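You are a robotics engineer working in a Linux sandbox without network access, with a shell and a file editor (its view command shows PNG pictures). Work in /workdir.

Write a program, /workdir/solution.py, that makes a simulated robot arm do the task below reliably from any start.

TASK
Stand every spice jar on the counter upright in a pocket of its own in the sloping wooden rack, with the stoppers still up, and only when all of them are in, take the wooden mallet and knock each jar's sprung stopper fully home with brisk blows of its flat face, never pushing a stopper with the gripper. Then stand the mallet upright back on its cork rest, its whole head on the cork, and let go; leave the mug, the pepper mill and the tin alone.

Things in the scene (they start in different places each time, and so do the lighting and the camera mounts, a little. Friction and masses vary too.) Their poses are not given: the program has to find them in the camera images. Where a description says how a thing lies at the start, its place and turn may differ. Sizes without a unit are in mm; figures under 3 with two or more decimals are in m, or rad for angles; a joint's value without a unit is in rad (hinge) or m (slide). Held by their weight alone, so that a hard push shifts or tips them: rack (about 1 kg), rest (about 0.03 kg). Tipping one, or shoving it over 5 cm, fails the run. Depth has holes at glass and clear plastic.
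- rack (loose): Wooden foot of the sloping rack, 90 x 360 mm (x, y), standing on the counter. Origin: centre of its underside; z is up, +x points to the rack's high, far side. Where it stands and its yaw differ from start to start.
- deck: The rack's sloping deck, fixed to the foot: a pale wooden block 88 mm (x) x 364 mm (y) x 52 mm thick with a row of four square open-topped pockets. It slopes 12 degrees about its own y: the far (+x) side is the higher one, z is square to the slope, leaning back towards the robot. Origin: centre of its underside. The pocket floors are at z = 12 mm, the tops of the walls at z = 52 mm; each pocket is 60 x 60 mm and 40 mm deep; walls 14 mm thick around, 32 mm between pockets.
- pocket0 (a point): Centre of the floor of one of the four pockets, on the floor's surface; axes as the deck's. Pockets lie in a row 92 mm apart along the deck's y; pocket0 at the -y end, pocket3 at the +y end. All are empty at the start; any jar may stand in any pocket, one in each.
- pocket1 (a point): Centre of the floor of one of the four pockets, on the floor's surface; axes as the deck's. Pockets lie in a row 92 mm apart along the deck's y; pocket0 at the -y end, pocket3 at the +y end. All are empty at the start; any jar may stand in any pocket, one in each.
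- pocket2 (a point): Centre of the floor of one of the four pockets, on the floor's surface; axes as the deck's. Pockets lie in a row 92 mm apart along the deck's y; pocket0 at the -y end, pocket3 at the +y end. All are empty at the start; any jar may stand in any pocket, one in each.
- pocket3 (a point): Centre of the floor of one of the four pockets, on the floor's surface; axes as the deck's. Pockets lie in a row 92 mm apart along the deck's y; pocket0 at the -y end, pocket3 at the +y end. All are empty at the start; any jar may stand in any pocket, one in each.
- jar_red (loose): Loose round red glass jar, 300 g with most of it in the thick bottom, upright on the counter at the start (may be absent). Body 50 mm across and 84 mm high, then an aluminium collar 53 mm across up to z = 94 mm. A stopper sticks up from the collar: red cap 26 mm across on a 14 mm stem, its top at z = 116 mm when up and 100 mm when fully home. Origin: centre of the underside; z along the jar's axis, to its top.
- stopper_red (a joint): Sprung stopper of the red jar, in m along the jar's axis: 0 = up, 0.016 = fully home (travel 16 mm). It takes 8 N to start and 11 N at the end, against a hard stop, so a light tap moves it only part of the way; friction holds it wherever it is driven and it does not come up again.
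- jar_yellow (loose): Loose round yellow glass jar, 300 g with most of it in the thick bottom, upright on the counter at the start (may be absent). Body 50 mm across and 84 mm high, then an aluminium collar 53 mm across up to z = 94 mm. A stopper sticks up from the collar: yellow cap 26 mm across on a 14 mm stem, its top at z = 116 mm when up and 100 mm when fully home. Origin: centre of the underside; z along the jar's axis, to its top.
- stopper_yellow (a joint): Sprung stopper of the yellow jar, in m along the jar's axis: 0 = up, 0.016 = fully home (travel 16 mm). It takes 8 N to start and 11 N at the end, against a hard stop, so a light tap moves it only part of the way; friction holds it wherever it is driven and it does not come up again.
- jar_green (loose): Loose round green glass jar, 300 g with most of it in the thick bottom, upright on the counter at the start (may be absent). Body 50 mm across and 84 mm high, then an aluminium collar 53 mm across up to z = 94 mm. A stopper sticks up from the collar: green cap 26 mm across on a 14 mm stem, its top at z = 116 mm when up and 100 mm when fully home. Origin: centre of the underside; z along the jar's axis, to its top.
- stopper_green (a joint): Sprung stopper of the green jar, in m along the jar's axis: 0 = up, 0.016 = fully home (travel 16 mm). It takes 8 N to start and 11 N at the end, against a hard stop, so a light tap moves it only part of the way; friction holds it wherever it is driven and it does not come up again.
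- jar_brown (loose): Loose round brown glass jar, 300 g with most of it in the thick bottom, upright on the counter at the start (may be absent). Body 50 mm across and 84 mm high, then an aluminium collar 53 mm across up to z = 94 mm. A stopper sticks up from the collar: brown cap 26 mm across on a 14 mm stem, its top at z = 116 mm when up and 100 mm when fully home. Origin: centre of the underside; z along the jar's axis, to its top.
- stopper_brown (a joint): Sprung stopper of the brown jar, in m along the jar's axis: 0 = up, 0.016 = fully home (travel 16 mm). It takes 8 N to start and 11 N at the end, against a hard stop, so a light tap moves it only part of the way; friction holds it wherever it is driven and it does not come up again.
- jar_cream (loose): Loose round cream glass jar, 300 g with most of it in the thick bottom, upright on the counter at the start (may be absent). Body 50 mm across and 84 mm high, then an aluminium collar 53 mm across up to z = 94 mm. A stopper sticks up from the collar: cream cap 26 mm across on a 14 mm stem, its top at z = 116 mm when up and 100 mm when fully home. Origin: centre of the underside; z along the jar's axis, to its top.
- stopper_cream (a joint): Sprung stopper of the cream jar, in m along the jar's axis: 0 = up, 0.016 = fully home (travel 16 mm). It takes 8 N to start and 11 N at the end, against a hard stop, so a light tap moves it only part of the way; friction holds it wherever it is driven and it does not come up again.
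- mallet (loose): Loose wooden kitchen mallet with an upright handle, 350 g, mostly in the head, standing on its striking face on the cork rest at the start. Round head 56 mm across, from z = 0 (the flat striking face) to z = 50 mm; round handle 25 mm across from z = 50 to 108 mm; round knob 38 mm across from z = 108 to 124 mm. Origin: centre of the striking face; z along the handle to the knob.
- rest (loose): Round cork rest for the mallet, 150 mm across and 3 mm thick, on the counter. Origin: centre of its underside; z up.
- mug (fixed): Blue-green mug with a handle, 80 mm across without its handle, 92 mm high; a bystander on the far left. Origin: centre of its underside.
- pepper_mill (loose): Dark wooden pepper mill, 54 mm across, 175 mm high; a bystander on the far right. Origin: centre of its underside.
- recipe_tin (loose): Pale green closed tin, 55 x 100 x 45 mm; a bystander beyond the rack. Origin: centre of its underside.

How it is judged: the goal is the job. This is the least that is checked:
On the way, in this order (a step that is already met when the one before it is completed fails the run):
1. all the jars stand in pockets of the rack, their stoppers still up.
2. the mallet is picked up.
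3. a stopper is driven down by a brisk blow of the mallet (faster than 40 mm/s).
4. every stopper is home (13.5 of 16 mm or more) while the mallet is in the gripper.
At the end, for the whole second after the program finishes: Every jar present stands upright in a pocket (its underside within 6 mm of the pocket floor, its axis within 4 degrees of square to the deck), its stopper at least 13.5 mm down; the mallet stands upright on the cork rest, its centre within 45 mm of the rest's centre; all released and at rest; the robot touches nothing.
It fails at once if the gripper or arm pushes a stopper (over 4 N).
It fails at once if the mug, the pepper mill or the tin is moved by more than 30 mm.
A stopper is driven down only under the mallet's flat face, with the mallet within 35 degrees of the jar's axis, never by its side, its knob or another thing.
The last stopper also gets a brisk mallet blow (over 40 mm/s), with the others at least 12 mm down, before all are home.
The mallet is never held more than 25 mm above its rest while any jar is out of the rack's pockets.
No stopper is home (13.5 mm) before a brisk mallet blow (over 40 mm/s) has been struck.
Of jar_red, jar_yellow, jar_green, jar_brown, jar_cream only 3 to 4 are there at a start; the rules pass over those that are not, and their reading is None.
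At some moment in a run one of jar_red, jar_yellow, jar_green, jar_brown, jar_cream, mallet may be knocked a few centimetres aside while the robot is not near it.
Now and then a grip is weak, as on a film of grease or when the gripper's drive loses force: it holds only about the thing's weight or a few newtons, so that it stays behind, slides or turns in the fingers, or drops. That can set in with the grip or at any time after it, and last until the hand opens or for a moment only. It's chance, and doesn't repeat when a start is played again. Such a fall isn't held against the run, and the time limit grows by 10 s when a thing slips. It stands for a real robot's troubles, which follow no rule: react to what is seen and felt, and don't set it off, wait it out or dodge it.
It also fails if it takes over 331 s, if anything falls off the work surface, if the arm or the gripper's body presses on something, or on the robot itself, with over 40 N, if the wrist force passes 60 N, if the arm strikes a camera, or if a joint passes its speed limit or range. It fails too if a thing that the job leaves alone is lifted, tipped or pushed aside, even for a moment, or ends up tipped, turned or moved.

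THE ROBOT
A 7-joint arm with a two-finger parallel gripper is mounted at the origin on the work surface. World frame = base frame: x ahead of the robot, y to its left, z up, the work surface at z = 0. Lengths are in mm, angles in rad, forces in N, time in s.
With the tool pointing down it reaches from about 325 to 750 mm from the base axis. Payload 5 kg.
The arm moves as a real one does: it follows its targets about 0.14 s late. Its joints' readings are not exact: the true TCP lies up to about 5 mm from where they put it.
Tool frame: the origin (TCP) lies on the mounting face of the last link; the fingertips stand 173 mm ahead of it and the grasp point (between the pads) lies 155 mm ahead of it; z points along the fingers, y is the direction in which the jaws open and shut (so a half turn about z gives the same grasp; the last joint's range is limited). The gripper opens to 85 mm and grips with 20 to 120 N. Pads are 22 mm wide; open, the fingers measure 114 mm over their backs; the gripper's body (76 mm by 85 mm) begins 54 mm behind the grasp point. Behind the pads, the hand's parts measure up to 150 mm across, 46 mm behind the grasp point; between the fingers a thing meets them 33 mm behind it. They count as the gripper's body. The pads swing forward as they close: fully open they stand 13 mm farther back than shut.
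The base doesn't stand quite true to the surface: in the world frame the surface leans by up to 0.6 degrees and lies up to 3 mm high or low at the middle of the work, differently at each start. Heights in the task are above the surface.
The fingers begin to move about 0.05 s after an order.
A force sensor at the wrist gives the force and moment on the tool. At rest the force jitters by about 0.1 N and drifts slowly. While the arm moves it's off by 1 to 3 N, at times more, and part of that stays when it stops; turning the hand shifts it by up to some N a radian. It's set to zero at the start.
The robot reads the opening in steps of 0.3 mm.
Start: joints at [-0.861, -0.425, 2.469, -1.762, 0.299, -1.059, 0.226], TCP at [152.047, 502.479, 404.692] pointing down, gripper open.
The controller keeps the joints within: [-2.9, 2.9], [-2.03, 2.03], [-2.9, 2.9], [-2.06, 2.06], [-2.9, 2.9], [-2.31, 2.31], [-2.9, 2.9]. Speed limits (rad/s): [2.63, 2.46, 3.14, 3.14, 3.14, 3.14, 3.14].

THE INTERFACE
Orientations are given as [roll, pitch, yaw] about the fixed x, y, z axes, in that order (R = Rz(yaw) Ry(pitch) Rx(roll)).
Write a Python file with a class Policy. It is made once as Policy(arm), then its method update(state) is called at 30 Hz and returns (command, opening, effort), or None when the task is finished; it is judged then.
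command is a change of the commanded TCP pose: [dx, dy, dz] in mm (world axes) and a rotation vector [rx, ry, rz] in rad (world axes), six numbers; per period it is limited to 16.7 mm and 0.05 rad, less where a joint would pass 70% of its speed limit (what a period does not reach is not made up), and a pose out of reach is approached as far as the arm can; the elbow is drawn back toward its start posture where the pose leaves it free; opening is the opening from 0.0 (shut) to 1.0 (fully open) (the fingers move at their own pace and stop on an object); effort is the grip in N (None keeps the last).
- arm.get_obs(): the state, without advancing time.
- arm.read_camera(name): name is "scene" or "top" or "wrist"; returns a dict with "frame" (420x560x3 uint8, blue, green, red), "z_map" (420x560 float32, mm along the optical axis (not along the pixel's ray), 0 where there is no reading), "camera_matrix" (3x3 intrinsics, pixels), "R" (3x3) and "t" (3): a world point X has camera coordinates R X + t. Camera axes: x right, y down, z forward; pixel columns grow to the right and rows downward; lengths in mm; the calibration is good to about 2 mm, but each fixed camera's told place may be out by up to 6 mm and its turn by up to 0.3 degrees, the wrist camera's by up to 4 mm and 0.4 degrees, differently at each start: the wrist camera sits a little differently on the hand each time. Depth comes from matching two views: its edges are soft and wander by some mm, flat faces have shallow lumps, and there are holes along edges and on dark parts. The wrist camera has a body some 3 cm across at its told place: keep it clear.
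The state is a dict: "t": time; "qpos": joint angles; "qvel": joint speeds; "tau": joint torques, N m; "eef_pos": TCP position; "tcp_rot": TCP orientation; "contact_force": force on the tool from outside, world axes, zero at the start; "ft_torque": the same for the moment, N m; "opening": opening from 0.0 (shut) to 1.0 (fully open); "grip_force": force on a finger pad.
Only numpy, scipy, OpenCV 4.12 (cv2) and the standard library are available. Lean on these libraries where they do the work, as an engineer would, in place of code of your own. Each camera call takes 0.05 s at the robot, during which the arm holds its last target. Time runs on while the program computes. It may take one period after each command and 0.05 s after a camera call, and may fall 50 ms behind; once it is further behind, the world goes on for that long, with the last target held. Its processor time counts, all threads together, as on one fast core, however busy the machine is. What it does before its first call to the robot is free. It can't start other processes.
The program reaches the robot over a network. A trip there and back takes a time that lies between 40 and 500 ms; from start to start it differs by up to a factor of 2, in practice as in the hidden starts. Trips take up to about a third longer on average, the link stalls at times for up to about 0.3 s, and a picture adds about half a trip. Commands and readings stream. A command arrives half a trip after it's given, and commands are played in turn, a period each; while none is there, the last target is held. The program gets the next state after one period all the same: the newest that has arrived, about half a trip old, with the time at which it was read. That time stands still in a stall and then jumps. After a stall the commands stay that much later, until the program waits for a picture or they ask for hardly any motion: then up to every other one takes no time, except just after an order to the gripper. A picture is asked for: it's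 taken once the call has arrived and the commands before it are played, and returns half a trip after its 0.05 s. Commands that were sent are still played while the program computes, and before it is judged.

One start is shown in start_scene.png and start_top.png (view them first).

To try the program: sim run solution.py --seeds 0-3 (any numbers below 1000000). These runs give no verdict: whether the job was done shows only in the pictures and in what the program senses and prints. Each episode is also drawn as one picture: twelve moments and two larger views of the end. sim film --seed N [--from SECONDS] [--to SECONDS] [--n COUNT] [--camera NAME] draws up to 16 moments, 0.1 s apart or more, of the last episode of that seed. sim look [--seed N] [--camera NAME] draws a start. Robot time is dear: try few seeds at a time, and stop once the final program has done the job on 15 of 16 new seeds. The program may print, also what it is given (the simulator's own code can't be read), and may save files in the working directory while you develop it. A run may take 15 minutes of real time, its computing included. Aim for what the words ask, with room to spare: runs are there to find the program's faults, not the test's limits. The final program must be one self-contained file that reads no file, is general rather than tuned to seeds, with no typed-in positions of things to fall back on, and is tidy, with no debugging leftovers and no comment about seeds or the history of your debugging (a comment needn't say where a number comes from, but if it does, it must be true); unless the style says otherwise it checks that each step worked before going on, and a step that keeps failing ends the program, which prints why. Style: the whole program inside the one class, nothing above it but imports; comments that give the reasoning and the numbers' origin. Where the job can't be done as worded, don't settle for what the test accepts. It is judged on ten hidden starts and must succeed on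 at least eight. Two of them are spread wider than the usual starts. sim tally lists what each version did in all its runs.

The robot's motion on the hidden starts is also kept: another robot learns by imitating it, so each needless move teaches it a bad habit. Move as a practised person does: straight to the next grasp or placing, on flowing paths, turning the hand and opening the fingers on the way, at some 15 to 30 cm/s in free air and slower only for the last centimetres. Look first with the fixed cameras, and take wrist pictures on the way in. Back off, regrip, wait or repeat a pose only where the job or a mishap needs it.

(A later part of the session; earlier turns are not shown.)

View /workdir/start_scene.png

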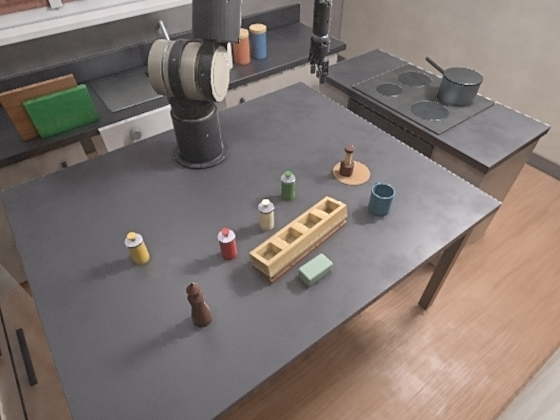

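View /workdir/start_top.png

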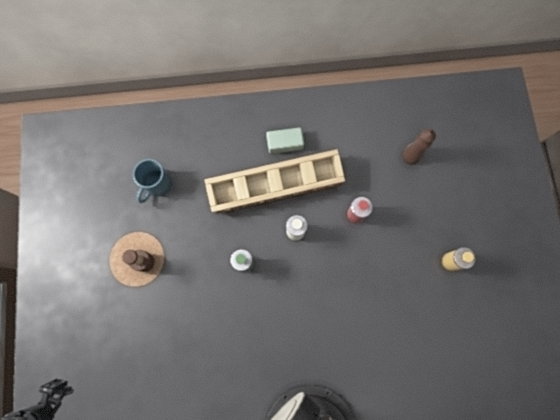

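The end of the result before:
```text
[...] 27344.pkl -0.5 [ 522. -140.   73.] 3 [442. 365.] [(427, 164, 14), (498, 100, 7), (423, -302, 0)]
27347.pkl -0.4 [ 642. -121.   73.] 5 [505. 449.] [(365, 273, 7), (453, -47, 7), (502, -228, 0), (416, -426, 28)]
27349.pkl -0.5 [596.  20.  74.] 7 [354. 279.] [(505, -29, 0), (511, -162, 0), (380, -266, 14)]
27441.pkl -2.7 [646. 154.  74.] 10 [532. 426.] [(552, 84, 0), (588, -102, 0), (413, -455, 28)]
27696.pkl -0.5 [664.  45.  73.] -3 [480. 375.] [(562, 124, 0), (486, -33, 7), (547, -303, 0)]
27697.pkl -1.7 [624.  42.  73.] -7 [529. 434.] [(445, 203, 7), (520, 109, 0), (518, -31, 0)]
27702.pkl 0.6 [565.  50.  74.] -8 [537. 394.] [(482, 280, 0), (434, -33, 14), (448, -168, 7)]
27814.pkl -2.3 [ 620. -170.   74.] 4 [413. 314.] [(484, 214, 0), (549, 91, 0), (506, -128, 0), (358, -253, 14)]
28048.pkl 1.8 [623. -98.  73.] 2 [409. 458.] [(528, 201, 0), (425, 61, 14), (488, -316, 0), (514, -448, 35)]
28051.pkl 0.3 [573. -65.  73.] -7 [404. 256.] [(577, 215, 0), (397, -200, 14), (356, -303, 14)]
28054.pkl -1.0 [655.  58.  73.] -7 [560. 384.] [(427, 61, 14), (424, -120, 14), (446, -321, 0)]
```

```bash
cd /workdir/dev && cat > wide.py <<'E'
exec(open('plan.py').read().split('for f in sorted')[0])
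import itertools
f=sorted(glob.glob('../data/c*.pkl'))[0];d=pickle.load(open(f,'rb'));d['scene']=d['top']
for (rx,ry,yaw),J,M in [((490,0,0),[(340,0),(400,-510),(330,-300),(380,230)],(330,430)),((495,-200,15),[(340,60),(560,-520),(330,-330),(520,150)],(600,490)),
  ((495,200,-15),[(330,-60),(640,-480),(340,-420),(620,-150)],(330,480)),((700,200,15),[(340,100),(470,-530),(660,-300),(560,-20)],(330,250)),((700,-210,-15),[(640,200),(370,-480),(540,-380),(560,-20)],(600,480)),((700,-210,15),[(640,200),(350,-380),(540,-380),(560,-20)],(300,300))]:
    p=Policy(Arm(d));p._calibrate_wrist_camera();p._survey();p.bystanders=p.bystanders[:0]
    p.rack.centre=np.array([rx,ry,74.]);p.rack.rot=Ro.from_euler('ZY',[yaw,-12],degrees=True).as_matrix()
    import copy
    p.jars=[copy.copy(p.jars[0]) for _ in J]
    for j,b in zip(p.jars,J):j.base=np.r_[b,0.]
    p.mallet.base=np.r_[M,3.];o=[];n=p.rack.rot[:,2]
    while True:
        loose=[j for j in p.jars if j.pocket is None]
        j=min(loose,key=lambda j:np.linalg.norm(j.base-p.pos)) if loose else p.mallet
        try:R=p._plan_grasp(j,[])
        except p.Failure:
            o.append('X%s'%j.base[:2].round())
            if not loose:break
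            p.jars=[x for x in p.jars if x is not j];continue
        lean=round(57.3*p._angle(-R[:,2],p.UP));q=goto(p,p._grip_point(j),R);p.held=j;p.in_hand=(j.base-p.pos)@R,j.axis@R
        if loose:k=p._pocket_for(j);B=[p._pocket_floor(k)+h*n for h in(0,65)]
        else:row=sorted(p.jars,key=lambda j:-j.pocket);B=[x.base+h*n for x in row for h in(100,155)]
        L=p._plan_at_rack(B if loose else B[:2]+B[-2:]);spin=round(57.3*np.arctan2(L[:,1]@p.rack.rot[:,0],-L[:,1]@p.rack.rot[:,1]));w=[];room=99
        for b in B:
            pos,R2=p._carry_pose(b,n,L);w.append(goto(p,pos,R2));room=min(room,p._clearance(pos[None],R2[None],74,j).min())
        w=np.array(w);o.append('%s %d/%d q1 %.2f q2 %.2f q4 %.2f,%.2f r%.0f'%(j.base[:2].astype(int),lean,spin,min(q[0],w[:,0].min()),w[:,1].max(),min(q[3],w[:,3].min()),w[:,3].max(),room));p.held=None
        if not loose:break
        j.pocket=k;j.base=B[0];j.axis=n
    print(rx,ry,yaw,'\n   '+'\n   '.join(o))
E
python3 wide.py
```

```text
490 0 0 
   [380 230] 14/0 q1 -1.89 q2 -0.57 q4 -1.91,-1.90 r36
   [340   0] 28/-30 q1 -2.34 q2 -0.68 q4 -1.93,-1.69 r20
   [ 330 -300] 21/-30 q1 -2.79 q2 -0.61 q4 -1.93,-1.80 r21
   [ 400 -510] 35/-30 q1 -2.88 q2 -0.86 q4 -1.98,-1.38 r20
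   [330 430] 14/0 q1 -2.25 q2 -0.18 q4 -1.99,-1.86 r84
495 -200 15 
   [340  60] 28/0 q1 -2.55 q2 -0.70 q4 -1.92,-1.67 r36
   [ 330 -330] 21/0 q1 -2.86 q2 -0.70 q4 -1.87,-1.60 r10
   [ 560 -520] 35/45 q1 -2.95 q2 -0.75 q4 -1.77,-1.76 r7
   [520 150] 21/0 q1 -2.28 q2 -0.52 q4 -1.96,-1.94 r10
   [600 490] 14/0 q1 -2.92 q2 -0.20 q4 -2.05,-1.35 r84
495 200 -15 
   [330 -60] 28/0 q1 -2.43 q2 -0.96 q4 -1.94,-1.12 r36
   [ 620 -150] 0/30 q1 -2.61 q2 -0.65 q4 -1.96,-1.96 r19
   [ 340 -420] 35/0 q1 -2.82 q2 -0.75 q4 -1.90,-1.61 r36
   [ 640 -480] 35/60 q1 -2.95 q2 -0.89 q4 -1.47,-1.46 r17
   [330 480] 21/0 q1 -1.82 q2 -0.31 q4 -1.91,-1.19 r84
700 200 15 
   [340 100] 28/-45 q1 -2.36 q2 -1.15 q4 -1.88,-0.56 r36
   [560 -20] 0/-30 q1 -2.27 q2 -0.88 q4 -1.70,-1.36 r19
   [ 660 -300] 21/60 q1 -2.82 q2 -0.98 q4 -1.13,-1.09 r28
   [ 470 -530] 35/60 q1 -2.95 q2 -1.15 q4 -1.68,-0.85 r17
   [330 250] 14/0 q1 -2.48 q2 -0.89 q4 -1.95,-0.73 r84
700 -210 -15 
   [640 200] 0/0 q1 -2.49 q2 -0.89 q4 -1.33,-1.32 r36
   [560 -20] 0/-30 q1 -2.60 q2 -0.90 q4 -1.72,-1.35 r19
   [ 540 -380] 28/75 q1 -2.80 q2 -0.99 q4 -1.63,-1.21 r20
   [ 370 -480] 35/75 q1 -2.86 q2 -1.05 q4 -1.91,-1.19 r10
   [600 480] 0/0 q1 -2.90 q2 -0.68 q4 -1.37,-1.23 r84
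700 -210 15 
   [640 200] 0/0 q1 -2.55 q2 -0.67 q4 -1.60,-1.59 r36
   [560 -20] 0/-30 q1 -2.72 q2 -0.80 q4 -1.73,-1.39 r19
   [ 540 -380] 35/60 q1 -2.81 q2 -1.08 q4 -1.40,-1.03 r35
   [ 350 -380] 28/60 q1 -2.77 q2 -0.92 q4 -1.95,-1.28 r23
   [300 300] 28/75 q1 -2.79 q2 -0.52 q4 -1.75,-1.24 r83
```

```bash
cd /workdir && sim run solution.py --seeds 5000-5007 > dev/f1.txt 2>&1; cat dev/f1.txt
```

```text
seed 5000: ran (51.04 s, 0.05 s of it while the program computed)
  peaks (forces smoothed over 0.04 s; joint_speed as a share of its limit): {'wrist_N': 22.45, 'joint_speed': 0.29}
  printed:
    Done: 4 jars racked, their stoppers home, the mallet on its rest.
seed 5001: ran (50.21 s, 0.22 s of it while the program computed)
  peaks (forces smoothed over 0.04 s; joint_speed as a share of its limit): {'wrist_N': 29.71, 'joint_speed': 0.22}
  printed:
    Done: 4 jars racked, their stoppers home, the mallet on its rest.
seed 5002: ran (52.96 s, 0.22 s of it while the program computed)
  peaks (forces smoothed over 0.04 s; joint_speed as a share of its limit): {'wrist_N': 25.58, 'joint_speed': 0.27}
  printed:
    Done: 4 jars racked, their stoppers home, the mallet on its rest.
seed 5003: ran (53.21 s, 0.05 s of it while the program computed)
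  peaks (forces smoothed over 0.04 s; joint_speed as a share of its limit): {'wrist_N': 21.98, 'joint_speed': 0.31}
  printed:
    Done: 4 jars racked, their stoppers home, the mallet on its rest.
seed 5004: ran (53.37 s, 0.08 s of it while the program computed)
  peaks (forces smoothed over 0.04 s; joint_speed as a share of its limit): {'wrist_N': 21.87, 'joint_speed': 0.25}
  printed:
    Done: 4 jars racked, their stoppers home, the mallet on its rest.
seed 5005: ran (45.43 s, 0.07 s of it while the program computed)
  peaks (forces smoothed over 0.04 s; joint_speed as a share of its limit): {'wrist_N': 21.08, 'joint_speed': 0.29}
  printed:
    Done: 3 jars racked, their stoppers home, the mallet on its rest.
seed 5006: ran (49.83 s)
  peaks (forces smoothed over 0.04 s; joint_speed as a share of its limit): {'wrist_N': 26.09, 'joint_speed': 0.28}
  printed:
    Done: 4 jars racked, their stoppers home, the mallet on its rest.
seed 5007: ran (50.53 s)
  peaks (forces smoothed over 0.04 s; joint_speed as a share of its limit): {'wrist_N': 20.89, 'joint_speed': 0.38}
  printed:
    Done: 4 jars racked, their stoppers home, the mallet on its rest.
seed 5000 drawn, picture: /workdir/pics/film_62_5000.png
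seed 5001 drawn, picture: /workdir/pics/film_62_5001.png
seed 5002 drawn, picture: /workdir/pics/film_62_5002.png
seed 5003 drawn, picture: /workdir/pics/film_62_5003.png
seed 5004 drawn, picture: /workdir/pics/film_62_5004.png
seed 5005 drawn, picture: /workdir/pics/film_62_5005.png
seed 5006 drawn, picture: /workdir/pics/film_62_5006.png
seed 5007 drawn, picture: /workdir/pics/film_62_5007.png
8 run
```

```bash
cd /workdir && sim run solution.py --seeds 5008-5015 > dev/f2.txt 2>&1; grep -v drawn dev/f2.txt; python3 - <<'E'
import cv2,glob,numpy as np
for n,r in(('a',range(5000,5008)),('b',range(5008,5016))):
    ims=[]
    for s in r:
        im=cv2.imread(sorted(glob.glob('pics/film_*_%d.png'%s))[-1])[675:];im=cv2.resize(im,None,fx=.75,fy=.75,interpolation=cv2.INTER_AREA)
        cv2.putText(im,str(s),(380,25),0,.8,(0,255,255),2);ims.append(im)
    cv2.imwrite('pics/end_%s.png'%n,np.vstack([np.hstack(ims[i:i+2]) for i in range(0,8,2)]))
E
```

View /workdir/pics/end_a.png

View /workdir/pics/end_b.png

```text
seed 5008: ran (54.61 s, 0.22 s of it while the program computed)
  peaks (forces smoothed over 0.04 s; joint_speed as a share of its limit): {'wrist_N': 21.01, 'joint_speed': 0.27}
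  printed:
    Done: 4 jars racked, their stoppers home, the mallet on its rest.
seed 5009: ran (44.74 s, 0.06 s of it while the program computed)
  peaks (forces smoothed over 0.04 s; joint_speed as a share of its limit): {'wrist_N': 23.84, 'joint_speed': 0.24}
  printed:
    The jar slipped from the fingers at 5.8 s; going for it again.
    Done: 3 jars racked, their stoppers home, the mallet on its rest.
seed 5010: ran (44.08 s, 0.11 s of it while the program computed)
  peaks (forces smoothed over 0.04 s; joint_speed as a share of its limit): {'wrist_N': 23.56, 'joint_speed': 0.34}
  printed:
    Done: 3 jars racked, their stoppers home, the mallet on its rest.
seed 5011: ran (54.45 s, 0.09 s of it while the program computed)
  peaks (forces smoothed over 0.04 s; joint_speed as a share of its limit): {'wrist_N': 55.8, 'joint_speed': 0.41}
  printed:
    The jar slipped from the fingers at 12.1 s; going for it again.
    Done: 3 jars racked, their stoppers home, the mallet on its rest.
seed 5012: ran (50.66 s, 0.1 s of it while the program computed)
  peaks (forces smoothed over 0.04 s; joint_speed as a share of its limit): {'wrist_N': 32.03, 'joint_speed': 0.56}
  printed:
    Done: 4 jars racked, their stoppers home, the mallet on its rest.
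seed 5013: ran (44.68 s, 0.05 s of it while the program computed)
  peaks (forces smoothed over 0.04 s; joint_speed as a share of its limit): {'wrist_N': 50.05, 'joint_speed': 0.38}
  printed:
    Done: 3 jars racked, their stoppers home, the mallet on its rest.
seed 5014: ran (50.07 s, 0.12 s of it while the program computed)
  peaks (forces smoothed over 0.04 s; joint_speed as a share of its limit): {'wrist_N': 23.4, 'joint_speed': 0.23}
  printed:
    The jar slipped from the fingers at 5.4 s; going for it again.
    The jar slipped from the fingers at 22.0 s; going for it again.
    Done: 3 jars racked, their stoppers home, the mallet on its rest.
seed 5015: ran (53.74 s)
  peaks (forces smoothed over 0.04 s; joint_speed as a share of its limit): {'wrist_N': 23.53, 'joint_speed': 0.35}
  printed:
    The jar slipped from the fingers at 11.4 s; going for it again.
    Done: 4 jars racked, their stoppers home, the mallet on its rest.
8 run
```

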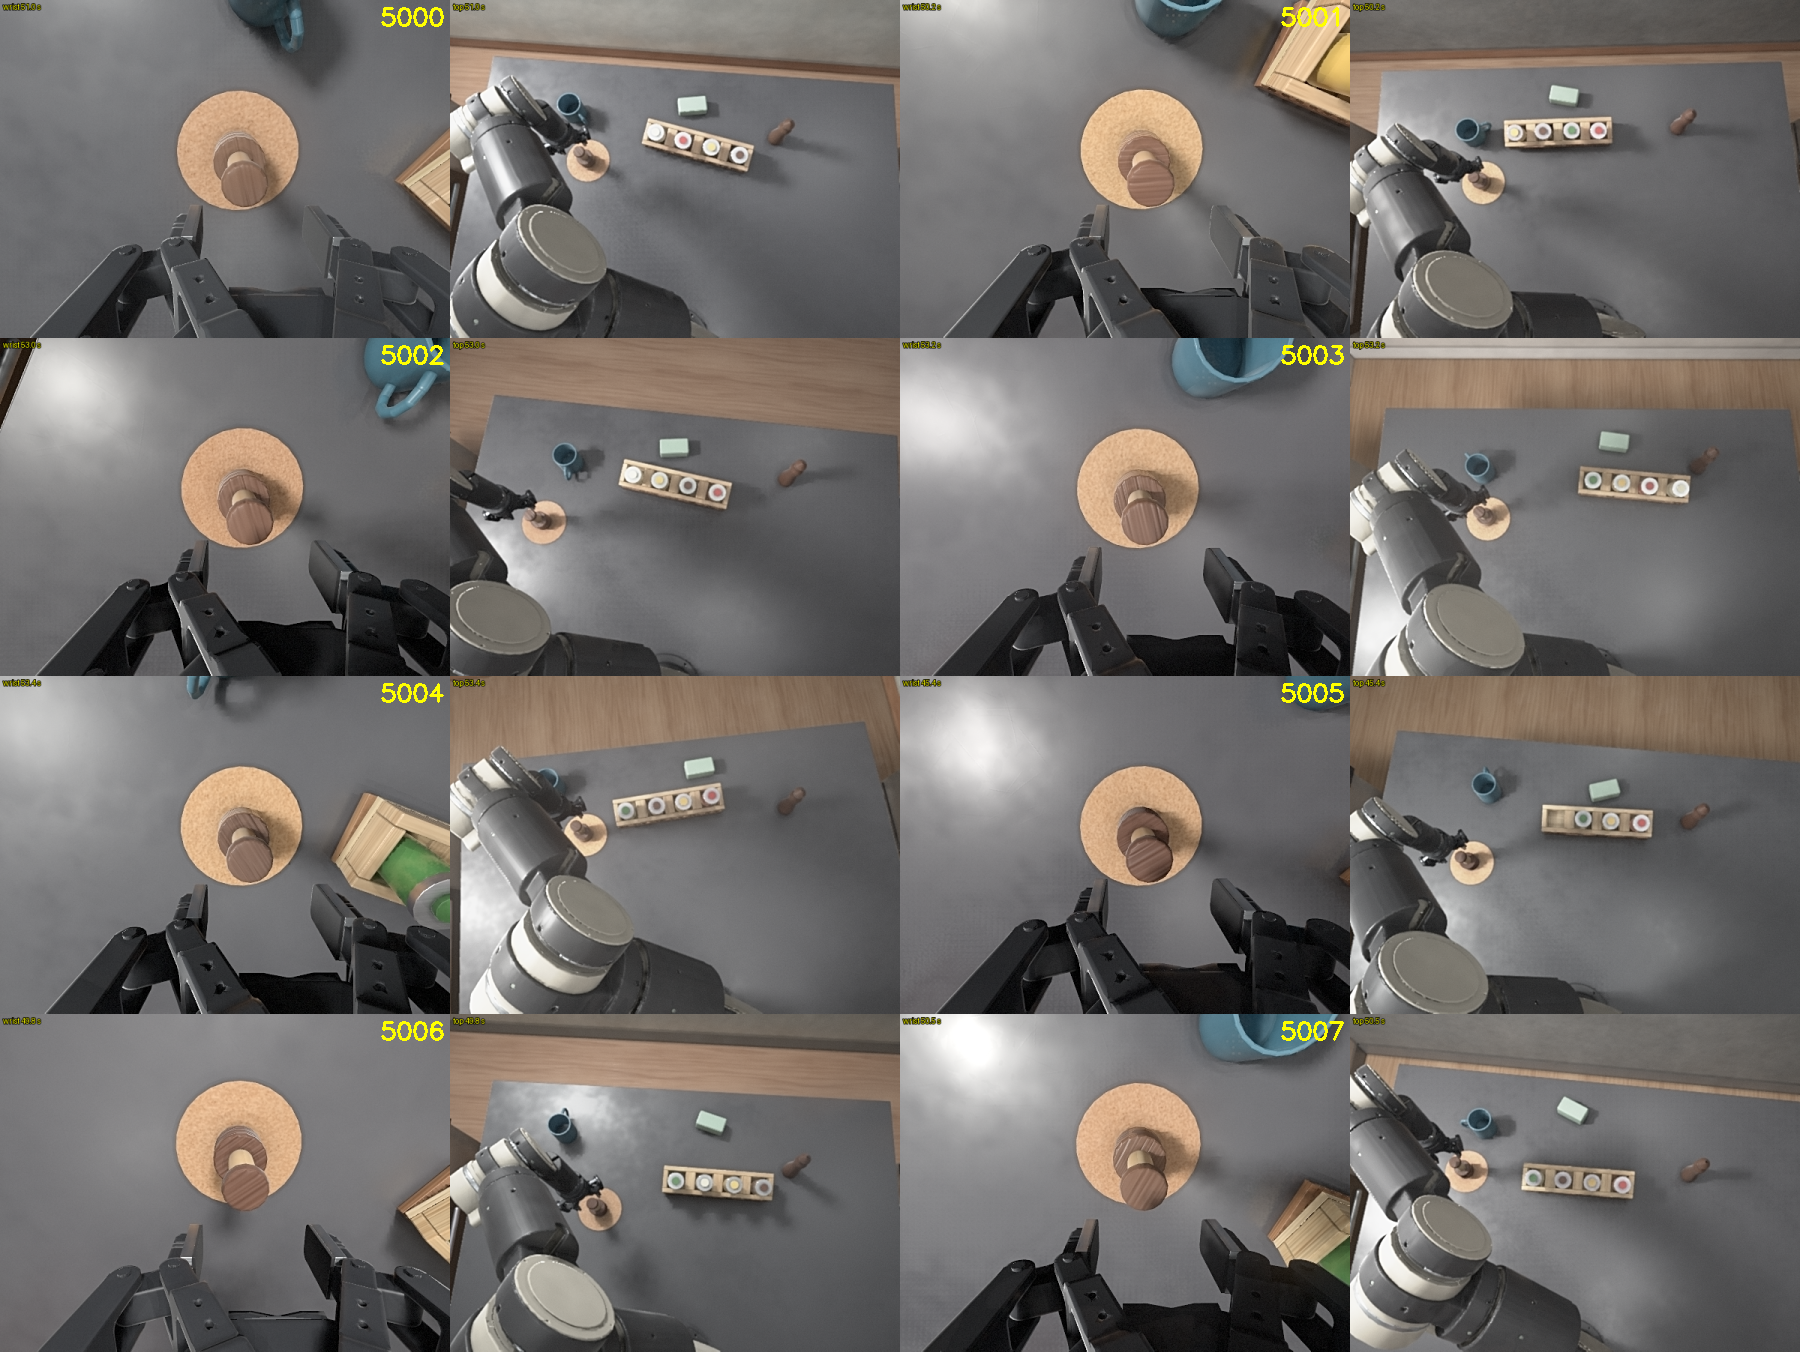

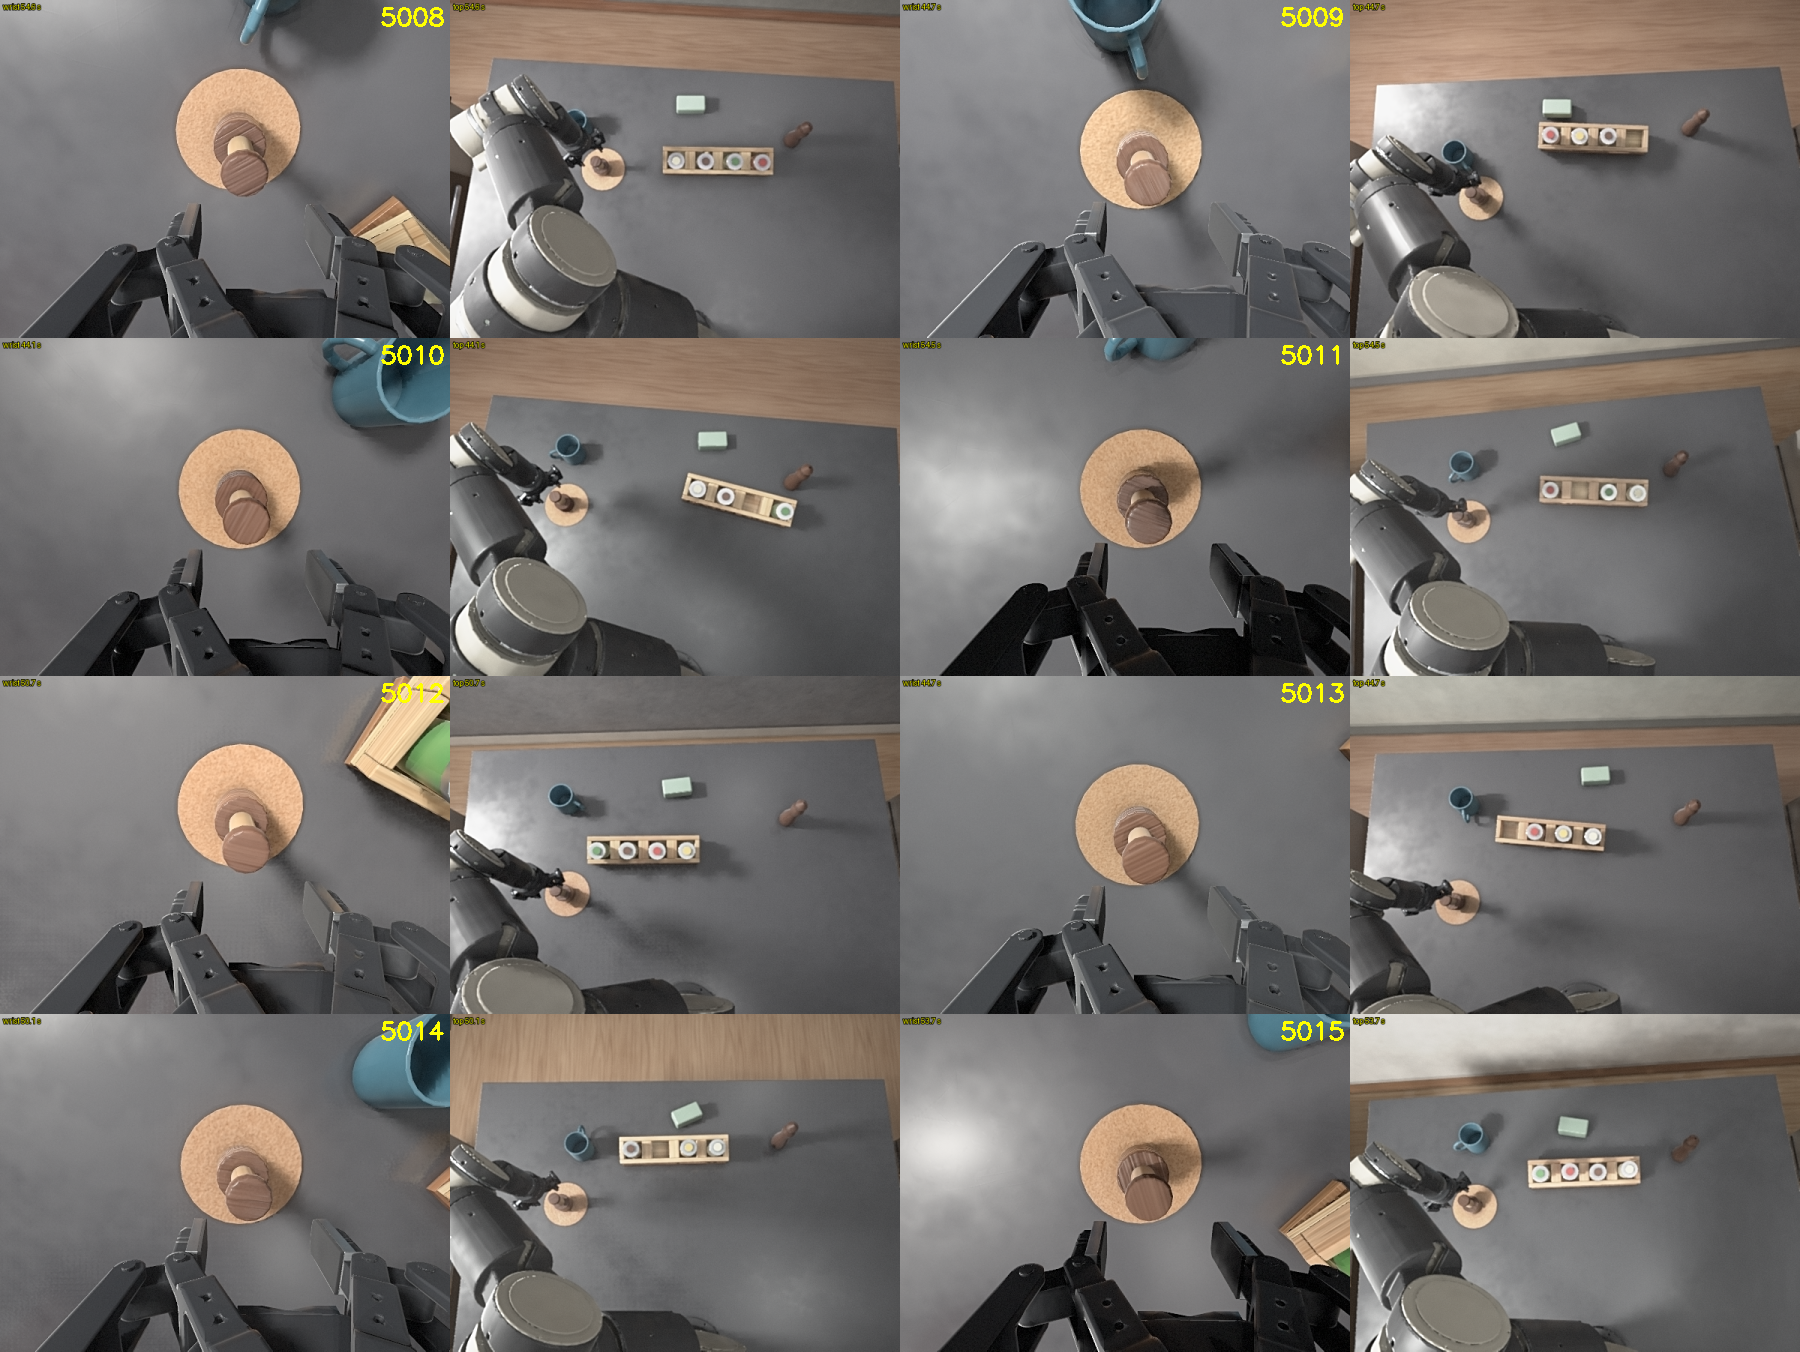

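```bash
cd /workdir && sim film --seed 5011 --from 10.5 --to 25.5 --n 16; sim film --seed 5013 --from 25 --to 40 --n 16; sim tally | tail -4
```

```text
picture: /workdir/pics/part_0_5011.png
picture: /workdir/pics/part_1_5013.png
version 7, dev/drop.py: 2 runs, on seeds 4,6; peak wrist force 24 N, highest fall 96 mm, largest shift of a thing to be left alone 0 mm
version 8, dev/wrap.py: 12 runs, on seeds 10-13,100-107; peak wrist force 35 N, highest fall 0 mm, largest shift of a thing to be left alone 0 mm
version 9, dev/cap2.py: 24 runs, on seeds 100-123; peak wrist force 0 N, highest fall 0 mm, largest shift of a thing to be left alone 0 mm
version 10, solution.py as it stands: 16 runs, on seeds 5000-5015; peak wrist force 56 N, highest fall 9 mm, largest shift of a thing to be left alone 0 mm
```

View /workdir/pics/part_0_5011.png

View /workdir/pics/film_62_5013.png

```bash
cd /workdir && ls pics/film_*_501[13].png
```

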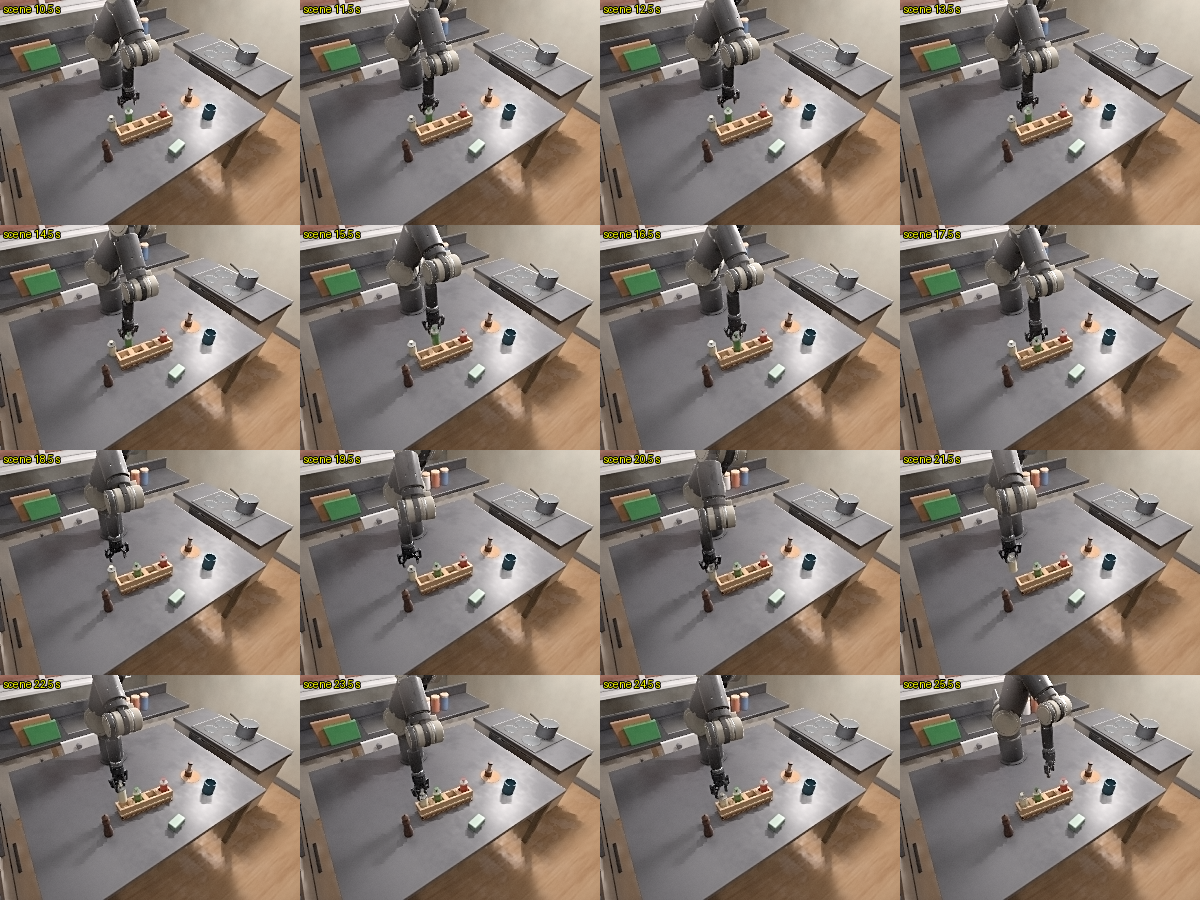

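```text
The path /workdir/pics/film_62_5013.png does not exist. Please provide a valid path.
```

```text
pics/film_70_5011.png
pics/film_70_5013.png
```

```bash
cd /workdir && sim film --seed 5011 --from 29 --to 50 --n 16 --camera wrist; cp pics/part_2_5011.png pics/keep5011.png; sim run dev/wrap.py --seeds 5011,5013 > dev/o.txt 2>&1; cat dev/o.txt; cat dev/blows.py dev/tr.py
```

View /workdir/pics/keep5011.png

```text
picture: /workdir/pics/part_2_5011.png
seed 5011: ran (46.1 s, 0.07 s of it while the program computed)
  peaks (forces smoothed over 0.04 s; joint_speed as a share of its limit): {'wrist_N': 21.43, 'joint_speed': 0.42}
  printed:
    /workdir/data/r221662_31380.pkl
    0.0 rack True [582.9 -60.4  72.2] [-4.5  2.   4.5] -7.1
    3.0 locate jar True [467.2 247.8  -2.2] [ 4.4  1.4 -2.2] [ 0.2  0.6 57.3]
    The jar slipped from the fingers at 5.2 s; going for it again.
    5.7 locate jar True [467.  244.6  -2.2] [-0.3 -3.2 -0. ] [ 0.2  0.4 57.3]
    9.1 held [ 0.1 -0.  91. ] [-0.9 -0.  92.1] 0.6 
    9.1 rack True [583.4 -60.9  76.4] [ 0.4 -0.5  4.2] -6.85
    12.5 locate jar True [ 460.7 -107.3   -0.8] [ 0.8 -6.2 -0.8] [ 0.3  0.4 57.3]
    15.6 held [10.6  0.  90.4] [ 9.3 -0.1 91.7] 0.5 
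    15.6 rack True [582.6 -62.   75.9] [-0.7 -1.1 -0.5] -7.27
    18.8 locate jar True [ 463.  -230.1   -0.3] [-2.2 -3.2 -0.3] [ 0.2  0.3 57.3]
    22.2 held [-0.2 -0.  91. ] [-1.2 -0.1 92.1] 0.4 
    22.2 rack True [582.1 -61.8  76. ] [-0.6  0.3  0.2] -6.99
    27.1 locate mallet True [524.3 370.2   0.3] [4.  3.7 0.3] [-0.1  0.8 57.3]
    31.2 racked 3 True 0.61 [-6.4  4.9  0.9] 1.2 held [ -2.7  -0.3 114. ] [  1.6   0.2 -57.3]
    33.7 racked 3 True 15.81 [-4.7  3.2  1.2] 1.8 held [ -3.1  -0.6 113.8] [  1.9   0.2 -57.3]
    33.7 racked 1 True 0.08 [-4.4 -1.6  1.2] 1.0 held [ -3.1  -0.6 113.8] [  1.9   0.2 -57.3]
    36.8 racked 1 True 16.12 [-4.4 -1.9  0.6] 1.0 held [ -3.   -0.5 113.9] [  1.9   0.2 -57.3]
    36.8 racked 0 True 0.43 [-7.2 -1.3  1.5] 2.2 held [ -3.   -0.5 113.9] [  1.9   0.2 -57.3]
    39.5 racked 0 True 15.25 [-4.6 -0.7  0.9] 0.4 held [ -3.2  -0.4 113.9] [  1.9   0.2 -57.3]
    44.6 locate mallet True [539.8 381.8   0.1] [-0.3 -0.5  0. ] [ 0.3  1.  57.3]
    Done: 3 jars racked, their stoppers home, the mallet on its rest.
seed 5013: ran (44.02 s)
  peaks (forces smoothed over 0.04 s; joint_speed as a share of its limit): {'wrist_N': 55.27, 'joint_speed': 0.38}
  printed:
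    /workdir/data/r221662_31381.pkl
    0.0 rack True [609.8  86.6  73.7] [-6.4 -2.5  5. ] -6.52
    3.6 locate jar True [442.3 -16.3   3. ] [-10.6   5.    3. ] [ 0.2 -0.1 57.3]
    6.7 held [10.7 -0.  90.4] [10.5  0.2 91.3] 0.2 
    6.7 rack True [600.6  90.   80.6] [-9.2  3.4  6.9] -6.83
    10.7 locate jar True [ 448.1 -197.5    2. ] [-8.5  2.8  2. ] [-0.4 -0.3 57.3]
    14.1 held [ 0.3 -0.  91. ] [-0.5  0.  91.8] 0.9 
    14.1 rack True [600.8  90.8  80.4] [ 0.2  0.9 -0.1] -6.7
    18.7 locate jar True [ 549.8 -327.1    1.9] [-6.9  5.   1.9] [-0.  -0.6 57.3]
    22.3 held [-0.9  0.  91. ] [-1.8 -1.  89.9] 0.8 
    22.3 rack True [600.2  90.4  80.3] [-0.6 -0.4 -0.1] -6.91
    26.8 locate mallet True [368.2 419.5   5.6] [-9.3  5.4  5.6] [ 0.2 -0.1 57.3]
    30.3 racked 2 True 0.17 [-1.8 -0.2  0.3] 0.6 held [ -0.5  -1.  111.3] [  1.1   0.4 -57.3]
    32.9 racked 2 True 16.51 [-0.9  2.6  0.6] 0.6 held [ -0.4  -0.9 111.3] [  1.    0.4 -57.3]
    32.9 racked 1 True 0.06 [-0.1 -0.6  0.6] 1.1 held [ -0.4  -0.9 111.3] [  1.    0.4 -57.3]
    35.4 racked 1 True 16.25 [0.3 1.5 0.8] 0.8 held [ -0.8  -1.  111.2] [  1.2   0.5 -57.3]
    35.4 racked 0 True 0.03 [ 0.3 -3.8  0.7] 0.6 held [ -0.8  -1.  111.2] [  1.2   0.5 -57.3]
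    38.0 racked 0 True 16.21 [-0.5 -2.9  0.4] 0.2 held [ -0.9  -1.  111.2] [  1.3   0.5 -57.3]
    42.6 locate mallet True [387.3 412.2   6. ] [-0.5 -1.4  0.1] [ 0.1  0.4 57.3]
    Done: 3 jars racked, their stoppers home, the mallet on its rest.
seed 5011 drawn, picture: /workdir/pics/film_72_5011.png
seed 5013 drawn, picture: /workdir/pics/film_72_5013.png
2 run
import sys,glob
from tr import *
for f in sys.argv[1:]:
    L,P=load(glob.glob('../data/r*'+f+'*.pkl')[-1]);i=0
    X=np.array([pose(l[1])[0] for l in L]);T=np.array([l[1]['t'] for l in L]);F=np.array([l[1]['contact_force'] for l in L])
    while i<len(L):
        if 'blow' in L[i][0]:
            j=i
            while j<len(L) and 'blow' in L[j][0]:j+=1
            n=np.array([-.208,0,.978]);f=(F[i:j+10]-F[i])@n;k=np.argmax(f>4);z=X[i:j+10]@n;v=-np.diff(z)/np.maximum(np.diff(T[i:j+10]),1e-3)
            print('%.1f v'%T[i],v[k-1:k+12].round(),'F',f[k:k+16].round(),'q4 %.2f'%L[j][1]['qpos'][3]);i=j
        i+=1
import sys
from lib import *
from scipy.spatial.transform import Rotation as Ro
def pose(st):
    R=Ro.from_euler('xyz',st['tcp_rot']).as_matrix();return st['eef_pos']+155*R[:,2],R
if __name__=='__main__':
    import glob
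    L,P=load(glob.glob('../data/r*'+sys.argv[1]+'*.pkl')[-1]);a=[float(x) for x in sys.argv[2:]]
    np.set_printoptions(precision=1)
    for tag,st,p,R,o,e in L:
        if any(x<=st['t']<=y for x,y in zip(a[::2],a[1::2])):
            print('%.2f'%st['t'],tag[-24:],p,pose(st)[0]-p,'F',st['contact_force'],'o %.0f %.1f g %.0f'%(o,st['opening']*85,st['grip_force']),'q4 %.2f'%st['qpos'][3])
```

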